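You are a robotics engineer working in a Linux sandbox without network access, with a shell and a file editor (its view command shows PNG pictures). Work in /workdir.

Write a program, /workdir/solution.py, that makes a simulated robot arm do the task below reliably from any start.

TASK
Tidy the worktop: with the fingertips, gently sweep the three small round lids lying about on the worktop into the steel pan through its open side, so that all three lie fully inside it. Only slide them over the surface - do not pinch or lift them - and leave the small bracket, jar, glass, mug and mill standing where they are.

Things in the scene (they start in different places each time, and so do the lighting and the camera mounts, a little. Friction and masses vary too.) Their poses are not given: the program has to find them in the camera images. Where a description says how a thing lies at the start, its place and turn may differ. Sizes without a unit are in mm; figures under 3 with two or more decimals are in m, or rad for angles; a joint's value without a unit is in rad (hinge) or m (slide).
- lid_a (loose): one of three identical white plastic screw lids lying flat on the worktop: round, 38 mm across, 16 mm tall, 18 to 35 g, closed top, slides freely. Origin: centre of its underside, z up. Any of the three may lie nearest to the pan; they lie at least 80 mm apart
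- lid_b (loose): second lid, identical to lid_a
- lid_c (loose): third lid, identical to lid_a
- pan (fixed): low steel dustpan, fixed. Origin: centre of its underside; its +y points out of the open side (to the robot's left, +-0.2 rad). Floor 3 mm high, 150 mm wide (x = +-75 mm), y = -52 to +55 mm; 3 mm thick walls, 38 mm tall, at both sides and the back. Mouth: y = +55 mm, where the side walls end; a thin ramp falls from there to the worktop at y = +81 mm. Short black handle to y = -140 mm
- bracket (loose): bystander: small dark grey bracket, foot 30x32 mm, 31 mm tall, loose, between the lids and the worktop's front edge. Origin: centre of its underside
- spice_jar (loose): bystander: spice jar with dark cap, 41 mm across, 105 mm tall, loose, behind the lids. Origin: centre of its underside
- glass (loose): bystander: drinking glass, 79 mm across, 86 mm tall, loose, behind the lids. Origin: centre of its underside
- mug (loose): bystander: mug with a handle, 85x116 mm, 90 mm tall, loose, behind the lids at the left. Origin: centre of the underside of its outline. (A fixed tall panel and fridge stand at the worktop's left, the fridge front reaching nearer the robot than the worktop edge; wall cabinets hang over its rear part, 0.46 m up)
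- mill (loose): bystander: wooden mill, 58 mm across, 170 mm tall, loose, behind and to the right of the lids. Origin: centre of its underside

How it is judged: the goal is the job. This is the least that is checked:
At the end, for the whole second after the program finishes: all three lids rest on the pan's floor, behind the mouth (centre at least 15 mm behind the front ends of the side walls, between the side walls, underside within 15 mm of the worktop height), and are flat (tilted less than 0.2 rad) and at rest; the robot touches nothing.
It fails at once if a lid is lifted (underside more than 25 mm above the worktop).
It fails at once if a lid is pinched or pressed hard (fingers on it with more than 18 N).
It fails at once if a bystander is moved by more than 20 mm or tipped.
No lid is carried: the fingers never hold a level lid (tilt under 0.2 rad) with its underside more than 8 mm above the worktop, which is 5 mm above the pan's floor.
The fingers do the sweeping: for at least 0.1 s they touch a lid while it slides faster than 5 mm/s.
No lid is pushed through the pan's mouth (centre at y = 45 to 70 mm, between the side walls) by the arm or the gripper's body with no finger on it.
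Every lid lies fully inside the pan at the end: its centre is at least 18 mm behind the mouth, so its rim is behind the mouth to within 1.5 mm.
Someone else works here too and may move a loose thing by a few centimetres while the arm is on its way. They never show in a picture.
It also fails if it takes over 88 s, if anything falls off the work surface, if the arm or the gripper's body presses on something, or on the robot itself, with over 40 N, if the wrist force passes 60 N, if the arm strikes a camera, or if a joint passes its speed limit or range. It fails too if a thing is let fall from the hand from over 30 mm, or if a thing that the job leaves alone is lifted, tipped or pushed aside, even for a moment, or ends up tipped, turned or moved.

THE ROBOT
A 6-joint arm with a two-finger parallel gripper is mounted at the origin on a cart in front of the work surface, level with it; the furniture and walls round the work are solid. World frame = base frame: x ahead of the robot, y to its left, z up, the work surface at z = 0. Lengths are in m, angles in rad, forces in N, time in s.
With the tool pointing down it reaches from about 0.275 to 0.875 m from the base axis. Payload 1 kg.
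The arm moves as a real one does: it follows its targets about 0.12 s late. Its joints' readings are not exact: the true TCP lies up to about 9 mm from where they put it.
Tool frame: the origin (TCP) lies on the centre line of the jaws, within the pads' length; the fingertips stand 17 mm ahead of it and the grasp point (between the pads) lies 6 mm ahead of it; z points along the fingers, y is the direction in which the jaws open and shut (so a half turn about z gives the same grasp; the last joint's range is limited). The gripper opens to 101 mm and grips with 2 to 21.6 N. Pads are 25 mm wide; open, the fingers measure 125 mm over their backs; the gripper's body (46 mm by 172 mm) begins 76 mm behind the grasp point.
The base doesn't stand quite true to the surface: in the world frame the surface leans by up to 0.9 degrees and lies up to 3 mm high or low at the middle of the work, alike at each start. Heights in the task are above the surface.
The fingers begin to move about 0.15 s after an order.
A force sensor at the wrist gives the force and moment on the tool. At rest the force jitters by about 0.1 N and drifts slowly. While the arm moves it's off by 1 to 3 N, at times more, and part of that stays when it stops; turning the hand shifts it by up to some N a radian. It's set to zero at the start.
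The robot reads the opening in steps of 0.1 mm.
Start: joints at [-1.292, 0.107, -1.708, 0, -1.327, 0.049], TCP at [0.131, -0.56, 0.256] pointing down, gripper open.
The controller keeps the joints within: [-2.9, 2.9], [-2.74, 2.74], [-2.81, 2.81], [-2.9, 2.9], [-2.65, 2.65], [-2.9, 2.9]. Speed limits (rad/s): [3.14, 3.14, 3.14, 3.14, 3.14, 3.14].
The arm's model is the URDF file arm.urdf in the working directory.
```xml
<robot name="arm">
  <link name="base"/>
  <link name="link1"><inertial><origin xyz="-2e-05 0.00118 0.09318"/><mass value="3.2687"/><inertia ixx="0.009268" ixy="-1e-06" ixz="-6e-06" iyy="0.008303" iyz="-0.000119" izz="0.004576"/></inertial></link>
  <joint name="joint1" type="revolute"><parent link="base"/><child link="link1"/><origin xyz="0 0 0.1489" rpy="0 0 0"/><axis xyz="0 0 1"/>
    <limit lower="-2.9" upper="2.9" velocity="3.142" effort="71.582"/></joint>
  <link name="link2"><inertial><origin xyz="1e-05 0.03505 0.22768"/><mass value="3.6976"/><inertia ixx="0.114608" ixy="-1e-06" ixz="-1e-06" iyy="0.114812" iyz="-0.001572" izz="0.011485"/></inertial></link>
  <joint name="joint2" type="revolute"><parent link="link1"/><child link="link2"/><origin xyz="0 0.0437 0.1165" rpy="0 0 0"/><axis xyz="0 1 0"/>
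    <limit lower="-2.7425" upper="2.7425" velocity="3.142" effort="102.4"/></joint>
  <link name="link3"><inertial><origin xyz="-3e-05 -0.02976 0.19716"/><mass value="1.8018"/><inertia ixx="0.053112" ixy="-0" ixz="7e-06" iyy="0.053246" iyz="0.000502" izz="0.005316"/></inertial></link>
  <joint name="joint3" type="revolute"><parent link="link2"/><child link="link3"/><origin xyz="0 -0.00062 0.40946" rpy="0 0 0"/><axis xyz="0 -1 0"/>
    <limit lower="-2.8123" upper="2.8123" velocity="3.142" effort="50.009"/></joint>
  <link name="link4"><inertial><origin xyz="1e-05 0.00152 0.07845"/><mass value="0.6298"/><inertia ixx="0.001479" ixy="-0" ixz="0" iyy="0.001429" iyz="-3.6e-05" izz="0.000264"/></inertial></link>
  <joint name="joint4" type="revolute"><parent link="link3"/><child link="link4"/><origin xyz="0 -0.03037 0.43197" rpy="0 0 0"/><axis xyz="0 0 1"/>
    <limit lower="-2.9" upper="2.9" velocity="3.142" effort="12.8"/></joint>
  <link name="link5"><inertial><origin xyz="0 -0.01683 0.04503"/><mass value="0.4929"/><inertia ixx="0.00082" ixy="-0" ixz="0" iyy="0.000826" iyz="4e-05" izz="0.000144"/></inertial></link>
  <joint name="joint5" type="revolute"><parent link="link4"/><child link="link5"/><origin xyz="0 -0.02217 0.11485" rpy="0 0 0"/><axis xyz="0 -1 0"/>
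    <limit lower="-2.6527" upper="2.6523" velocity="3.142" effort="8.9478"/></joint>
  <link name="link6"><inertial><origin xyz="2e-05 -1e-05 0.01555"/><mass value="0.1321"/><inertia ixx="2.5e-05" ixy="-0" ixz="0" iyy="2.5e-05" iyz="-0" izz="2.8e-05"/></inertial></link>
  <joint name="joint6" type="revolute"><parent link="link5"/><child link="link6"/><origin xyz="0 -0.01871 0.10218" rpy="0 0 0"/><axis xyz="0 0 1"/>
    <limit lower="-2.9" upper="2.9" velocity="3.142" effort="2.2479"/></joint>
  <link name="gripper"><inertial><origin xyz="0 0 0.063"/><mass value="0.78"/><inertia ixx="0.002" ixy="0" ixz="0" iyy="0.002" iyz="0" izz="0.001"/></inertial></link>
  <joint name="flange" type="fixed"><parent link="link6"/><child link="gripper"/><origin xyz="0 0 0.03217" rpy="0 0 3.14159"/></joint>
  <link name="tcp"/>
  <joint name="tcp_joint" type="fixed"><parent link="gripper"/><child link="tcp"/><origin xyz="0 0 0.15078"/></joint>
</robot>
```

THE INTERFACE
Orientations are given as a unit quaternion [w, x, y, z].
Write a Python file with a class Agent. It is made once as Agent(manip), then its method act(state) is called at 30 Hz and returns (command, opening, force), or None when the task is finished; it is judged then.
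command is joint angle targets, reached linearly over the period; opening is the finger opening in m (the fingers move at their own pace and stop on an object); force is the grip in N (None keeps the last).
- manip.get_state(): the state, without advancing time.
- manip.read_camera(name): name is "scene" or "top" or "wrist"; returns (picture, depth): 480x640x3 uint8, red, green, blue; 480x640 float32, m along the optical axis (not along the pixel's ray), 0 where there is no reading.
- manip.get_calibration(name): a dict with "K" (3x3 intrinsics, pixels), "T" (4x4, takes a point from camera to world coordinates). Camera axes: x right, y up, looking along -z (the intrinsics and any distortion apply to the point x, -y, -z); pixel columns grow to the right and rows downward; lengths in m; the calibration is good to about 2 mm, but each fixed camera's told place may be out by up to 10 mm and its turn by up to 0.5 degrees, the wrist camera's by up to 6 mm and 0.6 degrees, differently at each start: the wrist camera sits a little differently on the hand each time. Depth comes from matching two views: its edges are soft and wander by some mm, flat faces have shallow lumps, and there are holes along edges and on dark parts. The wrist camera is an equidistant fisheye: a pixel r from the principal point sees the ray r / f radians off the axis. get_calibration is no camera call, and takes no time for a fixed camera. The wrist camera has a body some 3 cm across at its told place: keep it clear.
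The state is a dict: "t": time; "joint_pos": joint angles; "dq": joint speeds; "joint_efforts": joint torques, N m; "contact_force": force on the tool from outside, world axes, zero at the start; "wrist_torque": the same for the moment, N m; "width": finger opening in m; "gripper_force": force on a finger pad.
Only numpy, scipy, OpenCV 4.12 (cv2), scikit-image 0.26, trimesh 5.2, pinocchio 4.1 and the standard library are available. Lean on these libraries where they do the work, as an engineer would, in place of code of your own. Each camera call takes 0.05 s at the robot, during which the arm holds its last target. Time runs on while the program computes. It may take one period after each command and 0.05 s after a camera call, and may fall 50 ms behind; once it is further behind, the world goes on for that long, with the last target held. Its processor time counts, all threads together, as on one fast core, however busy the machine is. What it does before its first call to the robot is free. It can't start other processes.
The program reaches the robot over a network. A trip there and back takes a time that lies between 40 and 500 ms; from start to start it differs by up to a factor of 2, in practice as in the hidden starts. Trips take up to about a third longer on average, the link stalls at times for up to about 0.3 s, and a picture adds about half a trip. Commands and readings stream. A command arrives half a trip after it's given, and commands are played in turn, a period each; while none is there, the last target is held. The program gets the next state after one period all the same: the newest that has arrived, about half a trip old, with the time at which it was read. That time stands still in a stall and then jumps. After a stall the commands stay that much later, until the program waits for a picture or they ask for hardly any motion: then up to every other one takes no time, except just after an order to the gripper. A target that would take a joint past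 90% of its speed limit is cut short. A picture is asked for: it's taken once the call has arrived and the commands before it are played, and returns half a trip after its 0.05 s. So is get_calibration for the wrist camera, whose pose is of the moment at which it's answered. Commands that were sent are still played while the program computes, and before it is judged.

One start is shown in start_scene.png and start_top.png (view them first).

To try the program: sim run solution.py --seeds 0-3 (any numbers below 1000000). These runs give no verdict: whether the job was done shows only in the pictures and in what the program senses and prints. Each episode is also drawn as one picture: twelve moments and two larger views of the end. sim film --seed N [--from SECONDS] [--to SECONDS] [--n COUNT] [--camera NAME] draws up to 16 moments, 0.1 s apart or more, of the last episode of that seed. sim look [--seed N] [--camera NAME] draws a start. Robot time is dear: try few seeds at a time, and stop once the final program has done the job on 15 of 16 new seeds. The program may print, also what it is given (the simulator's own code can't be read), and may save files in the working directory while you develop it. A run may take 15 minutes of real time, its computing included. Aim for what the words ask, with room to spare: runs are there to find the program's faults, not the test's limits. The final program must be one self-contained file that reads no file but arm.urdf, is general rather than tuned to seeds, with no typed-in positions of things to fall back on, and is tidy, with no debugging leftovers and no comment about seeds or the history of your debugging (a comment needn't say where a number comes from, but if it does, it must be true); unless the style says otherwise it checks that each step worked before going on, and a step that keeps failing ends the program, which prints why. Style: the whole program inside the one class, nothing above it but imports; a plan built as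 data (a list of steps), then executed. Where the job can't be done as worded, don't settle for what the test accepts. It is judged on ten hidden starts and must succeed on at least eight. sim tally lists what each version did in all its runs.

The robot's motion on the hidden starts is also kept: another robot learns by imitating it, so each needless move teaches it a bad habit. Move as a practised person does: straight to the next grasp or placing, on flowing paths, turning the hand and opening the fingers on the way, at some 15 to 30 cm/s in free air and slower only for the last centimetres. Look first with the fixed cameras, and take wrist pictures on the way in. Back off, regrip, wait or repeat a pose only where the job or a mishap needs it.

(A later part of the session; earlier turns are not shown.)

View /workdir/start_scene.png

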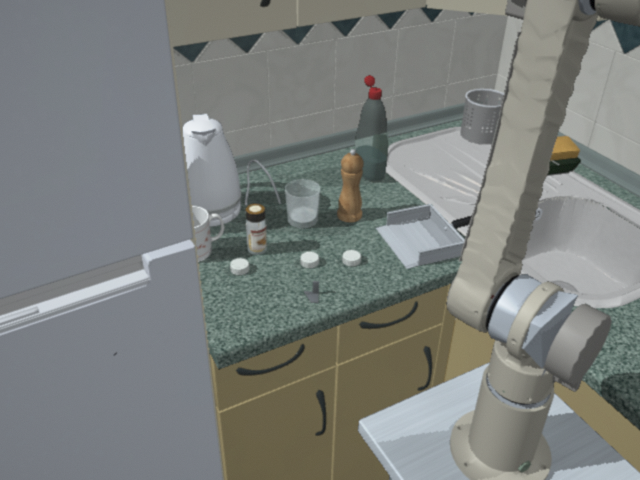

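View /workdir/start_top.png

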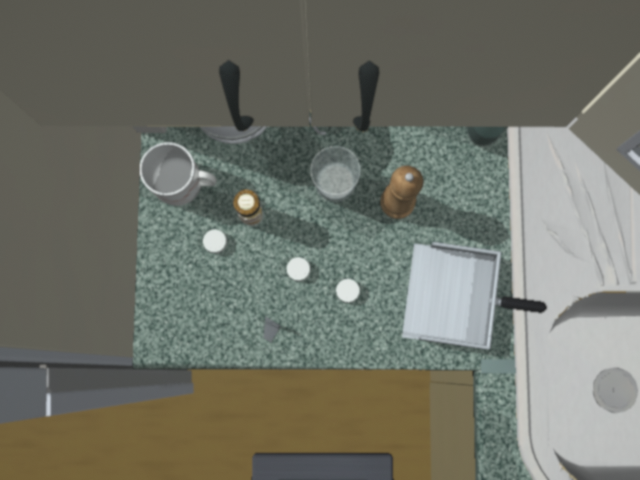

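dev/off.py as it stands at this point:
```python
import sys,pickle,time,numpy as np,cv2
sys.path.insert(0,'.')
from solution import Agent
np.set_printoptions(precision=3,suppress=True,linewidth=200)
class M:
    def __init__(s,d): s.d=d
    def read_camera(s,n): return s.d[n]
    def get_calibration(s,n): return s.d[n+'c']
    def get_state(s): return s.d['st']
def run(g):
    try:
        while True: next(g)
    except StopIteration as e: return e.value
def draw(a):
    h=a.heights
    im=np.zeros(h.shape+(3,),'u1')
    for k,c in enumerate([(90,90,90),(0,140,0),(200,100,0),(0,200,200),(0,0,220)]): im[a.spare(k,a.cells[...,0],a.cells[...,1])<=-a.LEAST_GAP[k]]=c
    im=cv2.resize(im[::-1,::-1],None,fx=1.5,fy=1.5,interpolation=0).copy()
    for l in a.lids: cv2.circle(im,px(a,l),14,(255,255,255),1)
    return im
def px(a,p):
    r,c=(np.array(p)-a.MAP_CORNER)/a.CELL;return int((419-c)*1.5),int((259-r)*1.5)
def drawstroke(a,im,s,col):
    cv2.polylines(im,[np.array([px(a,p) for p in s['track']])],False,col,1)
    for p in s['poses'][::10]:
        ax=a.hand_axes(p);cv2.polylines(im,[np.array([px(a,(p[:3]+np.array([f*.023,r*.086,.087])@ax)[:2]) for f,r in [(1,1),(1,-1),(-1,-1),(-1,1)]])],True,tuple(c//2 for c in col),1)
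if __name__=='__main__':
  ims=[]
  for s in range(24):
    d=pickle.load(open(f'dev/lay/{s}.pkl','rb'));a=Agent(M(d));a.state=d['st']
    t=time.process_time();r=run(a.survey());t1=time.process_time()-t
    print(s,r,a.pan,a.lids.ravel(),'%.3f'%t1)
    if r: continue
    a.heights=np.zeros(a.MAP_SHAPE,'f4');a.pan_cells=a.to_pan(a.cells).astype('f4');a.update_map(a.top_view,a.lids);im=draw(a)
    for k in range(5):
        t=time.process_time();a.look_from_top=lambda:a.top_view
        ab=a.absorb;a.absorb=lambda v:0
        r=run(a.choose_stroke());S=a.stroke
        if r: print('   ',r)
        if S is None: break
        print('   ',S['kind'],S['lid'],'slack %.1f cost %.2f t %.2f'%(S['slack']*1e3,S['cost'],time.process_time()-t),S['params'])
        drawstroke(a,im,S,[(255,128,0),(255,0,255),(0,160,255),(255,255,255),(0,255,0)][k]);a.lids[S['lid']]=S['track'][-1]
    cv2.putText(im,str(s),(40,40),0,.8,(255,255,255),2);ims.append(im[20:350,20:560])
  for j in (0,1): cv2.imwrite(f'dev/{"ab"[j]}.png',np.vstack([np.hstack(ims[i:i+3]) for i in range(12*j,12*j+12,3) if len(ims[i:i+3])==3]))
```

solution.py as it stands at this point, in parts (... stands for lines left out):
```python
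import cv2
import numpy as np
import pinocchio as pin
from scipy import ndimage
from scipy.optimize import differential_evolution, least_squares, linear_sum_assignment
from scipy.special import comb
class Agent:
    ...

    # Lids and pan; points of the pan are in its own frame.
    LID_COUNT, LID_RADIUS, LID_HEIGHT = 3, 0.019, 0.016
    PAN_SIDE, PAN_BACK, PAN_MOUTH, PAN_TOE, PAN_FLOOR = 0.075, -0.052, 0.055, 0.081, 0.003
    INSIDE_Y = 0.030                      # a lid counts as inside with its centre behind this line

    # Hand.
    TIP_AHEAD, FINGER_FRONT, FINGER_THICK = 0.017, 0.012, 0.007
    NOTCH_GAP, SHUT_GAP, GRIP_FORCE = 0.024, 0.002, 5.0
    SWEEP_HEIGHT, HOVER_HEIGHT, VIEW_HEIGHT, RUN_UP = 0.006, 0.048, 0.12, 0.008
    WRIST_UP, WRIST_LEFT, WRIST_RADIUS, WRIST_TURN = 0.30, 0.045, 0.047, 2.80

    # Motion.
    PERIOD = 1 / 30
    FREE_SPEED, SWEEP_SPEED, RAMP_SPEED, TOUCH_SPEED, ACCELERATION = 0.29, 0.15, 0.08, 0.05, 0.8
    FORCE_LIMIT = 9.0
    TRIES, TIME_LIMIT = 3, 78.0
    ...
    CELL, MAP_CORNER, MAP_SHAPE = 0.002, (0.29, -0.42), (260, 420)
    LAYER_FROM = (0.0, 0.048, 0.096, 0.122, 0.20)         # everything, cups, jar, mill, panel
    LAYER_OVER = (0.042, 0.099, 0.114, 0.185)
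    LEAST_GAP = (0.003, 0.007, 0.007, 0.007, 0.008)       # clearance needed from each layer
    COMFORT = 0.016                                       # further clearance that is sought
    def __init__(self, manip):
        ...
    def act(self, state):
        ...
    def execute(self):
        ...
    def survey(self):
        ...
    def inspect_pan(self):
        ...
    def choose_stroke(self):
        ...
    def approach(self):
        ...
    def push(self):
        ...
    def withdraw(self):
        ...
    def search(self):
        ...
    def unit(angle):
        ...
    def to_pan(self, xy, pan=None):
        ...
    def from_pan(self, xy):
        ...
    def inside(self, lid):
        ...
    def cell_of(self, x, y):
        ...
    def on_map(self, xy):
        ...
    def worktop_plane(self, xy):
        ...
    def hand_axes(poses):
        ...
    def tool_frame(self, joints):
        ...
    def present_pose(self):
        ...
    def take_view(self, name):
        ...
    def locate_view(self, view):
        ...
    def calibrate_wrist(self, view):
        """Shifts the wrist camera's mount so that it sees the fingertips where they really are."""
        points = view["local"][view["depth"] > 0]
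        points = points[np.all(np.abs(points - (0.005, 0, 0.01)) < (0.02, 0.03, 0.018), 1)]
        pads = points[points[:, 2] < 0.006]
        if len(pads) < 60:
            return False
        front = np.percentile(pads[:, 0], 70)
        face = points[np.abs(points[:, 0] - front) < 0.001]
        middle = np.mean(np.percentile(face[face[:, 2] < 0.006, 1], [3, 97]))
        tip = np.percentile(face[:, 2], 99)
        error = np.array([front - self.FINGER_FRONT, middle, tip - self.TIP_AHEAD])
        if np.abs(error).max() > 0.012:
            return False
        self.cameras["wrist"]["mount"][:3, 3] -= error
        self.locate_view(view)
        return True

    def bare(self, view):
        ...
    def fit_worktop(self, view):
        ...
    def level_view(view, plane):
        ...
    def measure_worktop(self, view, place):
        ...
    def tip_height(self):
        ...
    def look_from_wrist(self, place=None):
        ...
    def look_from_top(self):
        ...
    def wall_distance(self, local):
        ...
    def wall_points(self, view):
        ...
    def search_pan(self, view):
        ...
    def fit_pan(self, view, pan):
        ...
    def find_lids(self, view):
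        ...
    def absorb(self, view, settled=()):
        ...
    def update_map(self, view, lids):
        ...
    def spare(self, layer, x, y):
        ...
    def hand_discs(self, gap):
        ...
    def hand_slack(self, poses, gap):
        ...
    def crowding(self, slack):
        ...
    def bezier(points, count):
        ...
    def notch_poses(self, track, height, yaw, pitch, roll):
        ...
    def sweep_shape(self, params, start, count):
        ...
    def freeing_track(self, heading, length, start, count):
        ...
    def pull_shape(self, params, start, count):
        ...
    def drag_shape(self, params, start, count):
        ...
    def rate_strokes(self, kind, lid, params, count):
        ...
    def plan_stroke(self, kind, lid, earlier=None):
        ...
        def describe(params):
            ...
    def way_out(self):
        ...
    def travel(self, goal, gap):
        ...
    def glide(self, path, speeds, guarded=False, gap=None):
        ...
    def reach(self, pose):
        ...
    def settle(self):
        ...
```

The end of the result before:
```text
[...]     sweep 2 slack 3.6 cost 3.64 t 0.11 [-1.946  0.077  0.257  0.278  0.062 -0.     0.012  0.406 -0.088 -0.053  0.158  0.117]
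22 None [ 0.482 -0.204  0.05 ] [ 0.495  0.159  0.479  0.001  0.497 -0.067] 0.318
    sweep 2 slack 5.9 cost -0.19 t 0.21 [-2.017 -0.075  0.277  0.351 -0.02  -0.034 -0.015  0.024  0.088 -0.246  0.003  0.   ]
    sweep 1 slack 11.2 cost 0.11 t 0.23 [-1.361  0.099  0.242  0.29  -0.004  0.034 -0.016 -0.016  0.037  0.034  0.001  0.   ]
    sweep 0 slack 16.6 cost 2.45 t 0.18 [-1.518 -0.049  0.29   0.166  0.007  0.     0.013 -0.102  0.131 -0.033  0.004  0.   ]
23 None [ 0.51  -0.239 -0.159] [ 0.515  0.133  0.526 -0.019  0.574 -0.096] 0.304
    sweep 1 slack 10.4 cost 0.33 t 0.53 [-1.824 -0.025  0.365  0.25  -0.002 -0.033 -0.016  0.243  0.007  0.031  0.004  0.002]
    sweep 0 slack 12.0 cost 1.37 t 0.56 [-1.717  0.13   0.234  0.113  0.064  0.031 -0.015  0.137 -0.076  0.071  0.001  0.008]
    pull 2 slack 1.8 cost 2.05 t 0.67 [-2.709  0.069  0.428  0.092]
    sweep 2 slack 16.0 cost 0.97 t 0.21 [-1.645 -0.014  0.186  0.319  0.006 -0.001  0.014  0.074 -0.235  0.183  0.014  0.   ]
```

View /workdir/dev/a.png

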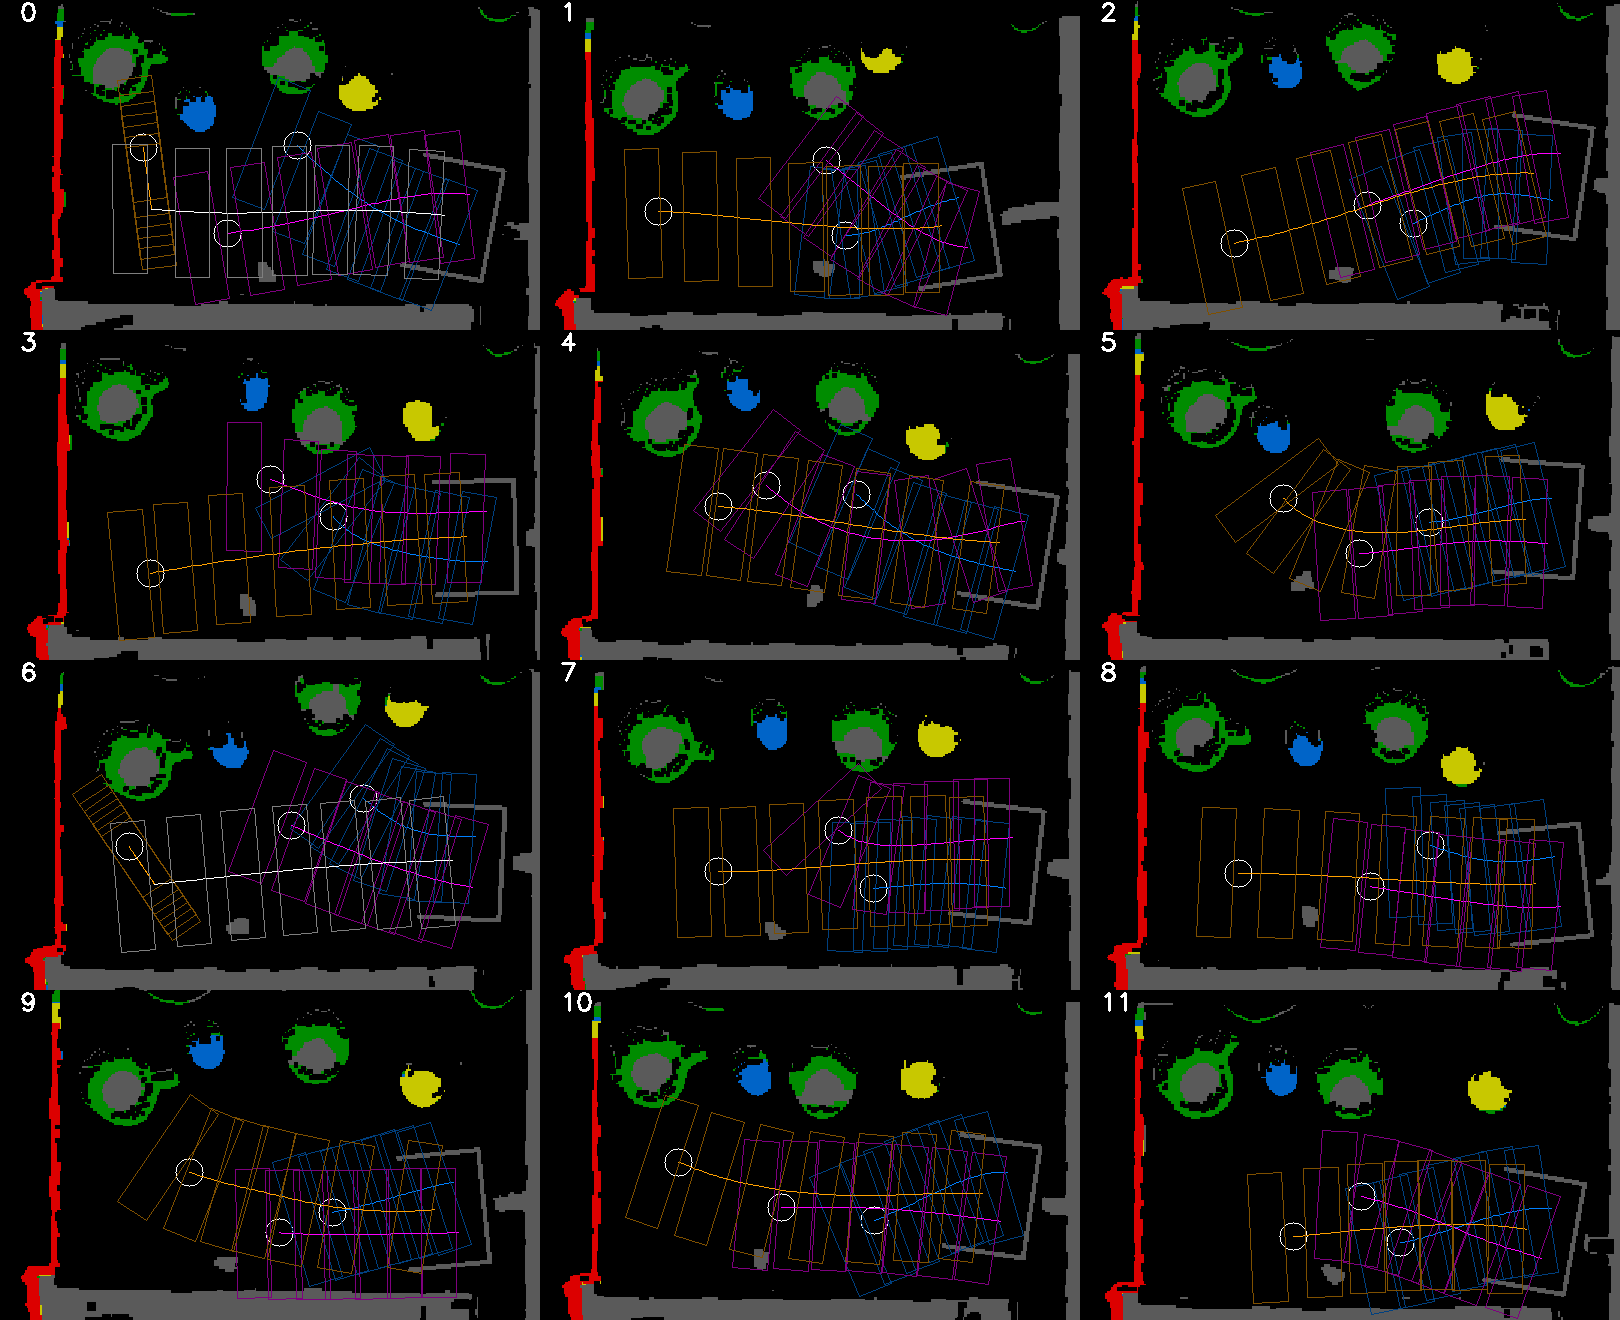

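```bash
cd /workdir; cat > dev/touch_tail.py <<'E'

Base=Agent
class Agent(Base):
    def __init__(s,m):
        super().__init__(m)
        s.plan=[(s.survey,0),(s.inspect_pan,0),(s.choose_stroke,0),(s.approach,1),(s.touch,0),(s.touch2,0)]
    def calibrate_wrist(s,v):
        a=s.cameras['wrist']['mount'][:3,3].copy();r=super().calibrate_wrist(v);print('mount',a,'corr',(s.cameras['wrist']['mount'][:3,3]-a)*1e3,s.planes);return r
    def down(s,z0):
        p=s.pose.copy();p[2]=z0;p[4:]=0
        yield from s.glide([s.pose,p],.1)
        for i in range(15): yield s.reach(s.pose)
        f0=s.state['contact_force'].copy()
        while s.pose[2]>-.006:
            s.pose[2]-=.0001;yield s.reach(s.pose)
            if s.state['contact_force'][2]-f0[2]>1.5: break
        T=s.tool_frame(s.state['joint_pos']);t=T[:3,3]+.017*T[:3,2]
        print('touch at',1e3*(t[2]-s.worktop_plane(t[:2])@np.r_[t[:2],1]),t,s.planes)
        p=s.pose.copy();p[2]=.05
        yield from s.glide([s.pose,p],.1)
    def touch(s):
        yield from s.down(.005)
    def touch2(s):
        p=np.r_[s.from_pan([0,.02]),.05,s.pan[2]-np.pi/2,0,0]
        yield from s.travel(p,s.gap)
        yield from s.down(.008)
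E
cat solution.py dev/touch_tail.py > dev/touch.py; sim run dev/touch.py --seeds 12-14
```

```text
seed 12: ran (13.87 s, 0.34 s of it while the program computed)
  peaks (forces smoothed over 0.04 s; joint_speed as a share of its limit): {'wrist_N': 4.38, 'joint_speed': 0.25}
  printed:
    mount [ 0.07604486 -0.01760506 -0.12992846] corr [-1.19564682  0.98201104  5.61080687] {}
    touch at 2.7903063774095918 [ 0.51734143 -0.02875667  0.00318144] {'pan': (array([ 0.50482509, -0.12203075]), array([ 0.00846506, -0.00988557, -0.00410161])), 'lid': (array([ 0.51690393, -0.02878256]), array([ 0.00907966, -0.00843786, -0.00455817]))}
    touch at 5.462357320582144 [ 0.52098114 -0.19019527  0.00752313] {'pan': (array([ 0.50482509, -0.12203075]), array([ 0.00846506, -0.00988557, -0.00410161])), 'lid': (array([ 0.51690393, -0.02878256]), array([ 0.00907966, -0.00843786, -0.00455817]))}
    All lids lie inside the pan.
seed 13: ran (15.7 s, 0.46 s of it while the program computed)
  peaks (forces smoothed over 0.04 s; joint_speed as a share of its limit): {'wrist_N': 3.96, 'joint_speed': 0.52}; upsets: ['lid_a was moved 32 mm at 2.0 s']
  printed:
    mount [ 0.07603497 -0.01761813 -0.12994387] corr [ 0.43838844 -2.33054802  4.39478643] {}
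    touch at 1.3266000523507055 [ 0.45416891 -0.06446149  0.00363525] {'pan': (array([ 0.47937995, -0.12197063]), array([-0.00195976, -0.01621894,  0.00206059])), 'lid': (array([ 0.45405303, -0.06446315]), array([-0.0016242 , -0.01462386,  0.00211062]))}
    touch at 3.462772033757308 [ 0.49025056 -0.18794569  0.00758106] {'pan': (array([ 0.47937995, -0.12197063]), array([-0.00195976, -0.01621894,  0.00206059])), 'lid': (array([ 0.45405303, -0.06446315]), array([-0.0016242 , -0.01462386,  0.00211062]))}
    All lids lie inside the pan.
seed 14: ran (15.12 s, 0.33 s of it while the program computed)
  peaks (forces smoothed over 0.04 s; joint_speed as a share of its limit): {'wrist_N': 4.61, 'joint_speed': 0.43}
  printed:
    mount [ 0.07603546 -0.0176143  -0.12994338] corr [ 2.98647024 -0.96189774  2.38247402] {}
    touch at 1.0358150796321275 [ 0.53414214 -0.06388217  0.00344335] {'pan': (array([ 0.46818538, -0.148117  ]), array([ 0.00741586, -0.01320085, -0.00198726])), 'lid': (array([ 0.5339433 , -0.06389602]), array([ 0.00857757, -0.01278275, -0.00300971]))}
    touch at 3.334128214964942 [ 0.50271881 -0.21527413  0.00773954] {'pan': (array([ 0.46818538, -0.148117  ]), array([ 0.00741586, -0.01320085, -0.00198726])), 'lid': (array([ 0.5339433 , -0.06389602]), array([ 0.00857757, -0.01278275, -0.00300971]))}
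    All lids lie inside the pan.
seed 12 drawn, picture: /workdir/pics/film_34_12.png
seed 13 drawn, picture: /workdir/pics/film_34_13.png
seed 14 drawn, picture: /workdir/pics/film_34_14.png
3 run
```

```bash
cd /workdir; python3 - <<'E'
s=open('solution.py').read()
def rep(a,b):
    global s
    assert s.count(a)==1,a
    s=s.replace(a,b)
rep('''0.017, 0.012, 0.007
''','''0.017, 0.012, 0.007
    FACE_END = 0.015                      # in depth images the fingers end a little short of their tips
''')
rep('tip - self.TIP_AHEAD]','tip - self.FACE_END]')
rep('= 0.006, 0.048, 0.12','= 0.0065, 0.048, 0.12')
open('solution.py','w').write(s)
E
mkdir -p dev/log; cat > dev/dbg_tail.py <<'E'

import pickle
np.set_printoptions(precision=3,suppress=True,linewidth=200)
Base=Agent
class Agent(Base):
    def __init__(s,m):
        super().__init__(m); s.L=[]; s.V=[]; s.last=None; s.fm=0
    def act(s,st):
        r=super().act(st)
        if r is None:
            k='%d'%(s.cameras['top']['mount'][2,3]*1e7);print('KEY',k,'final',(s.to_pan(s.lids)*1e3).round().tolist() if s.lids is not None else None)
            pickle.dump((s.L,s.V),open(f'/workdir/dev/log/k{k}.pkl','wb'))
        else: s.L.append((st,r[0],s.pose.copy(),s.step))
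        return r
    def absorb(s,view,settled=()):
        old=s.lids.copy();seen=super().absorb(view,settled)
        T=s.tool_frame(s.joints)
        extra=''
        if view['name']=='wrist':
            l=s.to_pan(view['xy']);k=view['valid']&(abs(l[...,0])<.06)&(abs(l[...,1])<.04)&(view['height']<.01)
            if k.sum()>200: extra='floor %.1f'%(1e3*np.median(view['height'][k]))
        print('  t%.2f'%s.state['t'],view['name'],{int(i):((s.lids[i]-old[i])*1e3).round(1).tolist() for i in seen},'lag %.1f'%(1e3*np.linalg.norm(T[:3,3]-view['tool'][:3,3])),extra)
        s.V.append(dict(name=view['name'],height=view['height'],valid=view['valid'],green=view['green']-s.green,heights=s.heights.copy(),lids=s.lids.copy(),pan=s.pan,t=s.state['t']))
        return seen
    def plan_stroke(s,kind,lid,earlier=None):
        r=super().plan_stroke(kind,lid,earlier)
        print('  ',kind,lid,'re' if earlier else '','kept' if earlier and r['params'] is earlier['params'] else r['params'],'slack %.1f cost %.2f'%(r['slack']*1e3,r['cost']));return r
E
cat > dev/go.sh <<'E'
cd /workdir; cat solution.py dev/dbg_tail.py > dev/dbg.py; sim run dev/dbg.py --seeds $1 > dev/o.txt; cat dev/o.txt
python3 - <<'P'
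import re,os
for b in re.split(r'(?m)^(?=seed \d+:)',open('dev/o.txt').read()):
    m=re.match(r'seed (\d+):.*KEY (\d+)',b,re.S)
    if m: os.rename(f'dev/log/k{m[2]}.pkl',f'dev/log/{m[1]}.pkl')
P
E
bash dev/go.sh 12-13
```

```text
seed 12: ran (14.21 s, 0.73 s of it while the program computed)
  peaks (forces smoothed over 0.04 s; joint_speed as a share of its limit): {'wrist_N': 1.89, 'joint_speed': 0.42}
  printed:
      t3.10 wrist {} lag 0.3 floor 3.0
      t3.46 top {0: [-0.4, -0.7], 1: [-0.6, -0.0]} lag 0.2 
       sweep 2  [-1.705  0.021  0.191  0.227  0.001 -0.034 -0.016 -0.065  0.067 -0.081  0.004  0.002] slack 12.1 cost -0.27
      t4.77 wrist {2: [2.5, -3.1]} lag 0.9 
       sweep 2 re kept slack 1.8 cost 0.49
      t7.81 wrist {2: [0.0, 0.3]} lag 0.1 floor 2.8
      t8.01 top {0: [-0.4, 0.3], 1: [1.3, -0.2]} lag 0.1 
       sweep 0  [-1.857  0.125  0.165  0.129  0.057  0.024 -0.016  0.201 -0.18   0.138  0.001  0.002] slack 12.0 cost 0.96
      t10.32 wrist {0: [2.8, 0.1], 1: [4.1, -0.9]} lag 0.7 
       sweep 0 re [-2.815  0.174  0.207  0.3    0.349  0.031 -0.016  0.242  0.075 -0.005  0.045  0.003] slack -3.0 cost 4.40
    approach: the way is no longer clear
       sweep 0  [-2.846  0.227  0.388  0.156  0.102  0.033 -0.016  0.268 -0.409  0.22   0.057  0.002] slack -3.0 cost 4.20
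       pull 0  [-2.744  0.1    0.106  0.162] slack -2.6 cost 4.10
       drag 0  [-3.506  0.066  0.101] slack 2.6 cost 1.64
       sweep 1  [-1.441  0.211  0.486  0.261  0.142  0.026 -0.016 -0.375 -0.102  0.095  0.089  0.001] slack 0.0 cost 2.90
       pull 1  [-2.039  0.031  0.113 -0.156] slack 8.6 cost 0.87
      t11.86 wrist {0: [-96.2, 108.1], 1: [-84.5, 160.9], 2: [65.7, 313.2]} lag 0.8 
       pull 1 re [-2.031  0.067  0.45  -0.081] slack -36.8 cost 53.61
    approach: the way is no longer clear
       sweep 2  [-2.31   0.214  0.497  0.317  0.142  0.032 -0.016  0.395 -0.407  0.095  0.013  0.002] slack -0.2 cost 2.57
       pull 2  [-2.239  0.074  0.001  0.305] slack -0.6 cost 2.58
       drag 2  [-2.3    0.061  0.139] slack -1.8 cost 3.13
       sweep 0  [-1.601 -0.215  0.306  0.336 -0.36  -0.032 -0.016  0.359 -0.038 -0.061  0.095  0.003] slack -18.0 cost 14.45
       pull 0  [-2.498  0.031  0.088  0.222] slack 6.0 cost 1.21
      t12.79 wrist {0: [0.0, 0.4], 2: [0.1, 0.4]} lag 1.0 
       pull 0 re [-2.723  0.03   0.081  0.419] slack -3.6 cost 4.82
    approach: the way is no longer clear
    Stopped: approach keeps failing.
    KEY 13631320 final [[-119.0, 397.0], [-221.0, 544.0], [-12.0, 304.0]]
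seed 13: ran (19.77 s, 1.55 s of it while the program computed)
  peaks (forces smoothed over 0.04 s; joint_speed as a share of its limit): {'wrist_N': 1.95, 'joint_speed': 0.61}; upsets: ['lid_a was moved 32 mm at 1.9 s']
  printed:
      t2.93 wrist {0: [-15.3, -31.2]} lag 0.5 floor 3.0
      t3.22 top {1: [-0.3, -0.0], 2: [1.2, 0.1]} lag 0.2 
       sweep 0  [-1.386 -0.084  0.155  0.403 -0.015 -0.033 -0.016 -0.103 -0.169  0.106  0.155  0.   ] slack 11.2 cost -0.39
      t4.42 wrist {0: [0.1, 1.7], 2: [0.7, -5.6]} lag 1.5 floor 3.0
       sweep 0 re kept slack 7.8 cost -0.13
      t7.24 wrist {0: [-0.0, 0.3]} lag 0.2 floor 1.6
      t7.46 top {1: [0.2, 0.0], 2: [-1.5, 5.4]} lag 0.1 
       sweep 2  [-2.051  0.088  0.454  0.13  -0.041  0.033 -0.016  0.4   -0.253  0.09   0.008  0.   ] slack 10.0 cost 0.59
      t9.64 wrist {2: [2.9, -1.3]} lag 0.8 
       sweep 2 re [-1.805  0.012  0.478  0.102 -0.056  0.033 -0.015  0.294 -0.176  0.13   0.003  0.   ] slack -13.6 cost 10.31
    approach: the way is no longer clear
       sweep 2  [-1.757 -0.051  0.489  0.148  0.01   0.031 -0.016  0.305 -0.139  0.06   0.002  0.005] slack -13.6 cost 10.38
       pull 2  [-2.734  0.096  0.271  0.082] slack -4.6 cost 5.89
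       drag 2  [-2.799  0.066  0.105] slack -0.2 cost 2.36
       sweep 1  [-1.813 -0.194  0.224  0.389  0.146  0.034 -0.014 -0.073 -0.108  0.092  0.044  0.017] slack -10.9 cost 9.47
       pull 1  [-2.015  0.044  0.001  0.01 ] slack 5.4 cost 0.91
      t11.28 wrist {1: [3.5, 1.6], 2: [-3.3, 2.9]} lag 0.4 
       pull 1 re [-2.618  0.034  0.002  0.287] slack 3.6 cost 1.55
      t13.09 wrist {1: [0.7, -0.0], 2: [0.0, 0.8]} lag 0.8 
      t13.25 top {0: [0.0, 3.5]} lag 0.8 
       sweep 2  [-2.151  0.118  0.386  0.121 -0.054  0.033 -0.016  0.356 -0.318  0.006  0.114  0.006] slack 8.0 cost 0.91
      t15.50 wrist {0: [89.4, 250.8], 1: [2.4, -4.3], 2: [265.9, 56.5]} lag 1.6 
       sweep 2 re [-0.984 -0.086  0.493  0.185 -0.396  0.013 -0.016  0.043  0.196  0.213  0.163  0.098] slack -33.1 cost 32.12
    approach: the way is no longer clear
       sweep 0  [-2.648 -0.117  0.301  0.385  0.38  -0.032 -0.016  0.026 -0.011 -0.066  0.203  0.036] slack -2.6 cost 4.26
       pull 0  [-2.682  0.056  0.274 -0.038] slack -0.6 cost 3.48
       drag 0  [-2.999  0.047  0.102] slack 6.0 cost 1.04
      t16.62 wrist {0: [239.0, 77.7], 1: [82.8, -115.5], 2: [-0.0, -0.5]} lag 0.3 
       drag 0 re [-2.82   0.041  0.168] slack -37.6 cost 62.24
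    approach: the way is no longer clear
       sweep 1  [-2.694 -0.088  0.389  0.445  0.261 -0.034 -0.015  0.113 -0.29  -0.172  0.043  0.079] slack -0.2 cost 2.94
       pull 1  [-2.638  0.03   0.287 -0.067] slack 2.2 cost 2.58
       drag 1  [-2.692  0.034  0.1  ] slack 2.8 cost 1.74
       sweep 2  [-2.377 -0.105  0.244  0.178  0.374 -0.027 -0.013 -0.047  0.407 -0.419  0.182  0.114] slack -35.7 cost 49.12
       pull 2  [-2.145  0.057  0.001 -0.419] slack -25.8 cost 47.09
       drag 2  [-2.305  0.03   0.1  ] slack -30.2 cost 47.01
       sweep 0  [-2.405  0.147  0.425  0.202  0.273 -0.03  -0.015  0.266 -0.213 -0.135  0.122  0.109] slack -34.9 cost 44.53
       pull 0  [-2.061  0.096  0.317  0.212] slack -37.6 cost 60.04
       drag 0  [-2.3    0.09   0.202] slack -36.8 cost 56.05
       sweep 1  [-2.705 -0.049  0.393  0.38   0.249 -0.031 -0.016  0.093 -0.365 -0.129  0.072  0.062] slack -1.8 cost 3.65
       pull 1  [-2.628  0.03   0.301 -0.069] slack 2.8 cost 2.45
      t18.38 wrist {0: [-186.5, 206.1], 1: [-1.5, 0.8], 2: [-142.5, -210.9]} lag 0.7 
       pull 1 re [-2.644  0.055  0.15  -0.015] slack -10.9 cost 9.42
    approach: the way is no longer clear
    Stopped: approach keeps failing.
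    KEY 13430299 final [[50.0, 535.0], [27.0, 247.0], [164.0, 110.0]]
seed 12 drawn, picture: /workdir/pics/film_36_12.png
seed 13 drawn, picture: /workdir/pics/film_36_13.png
2 run
```

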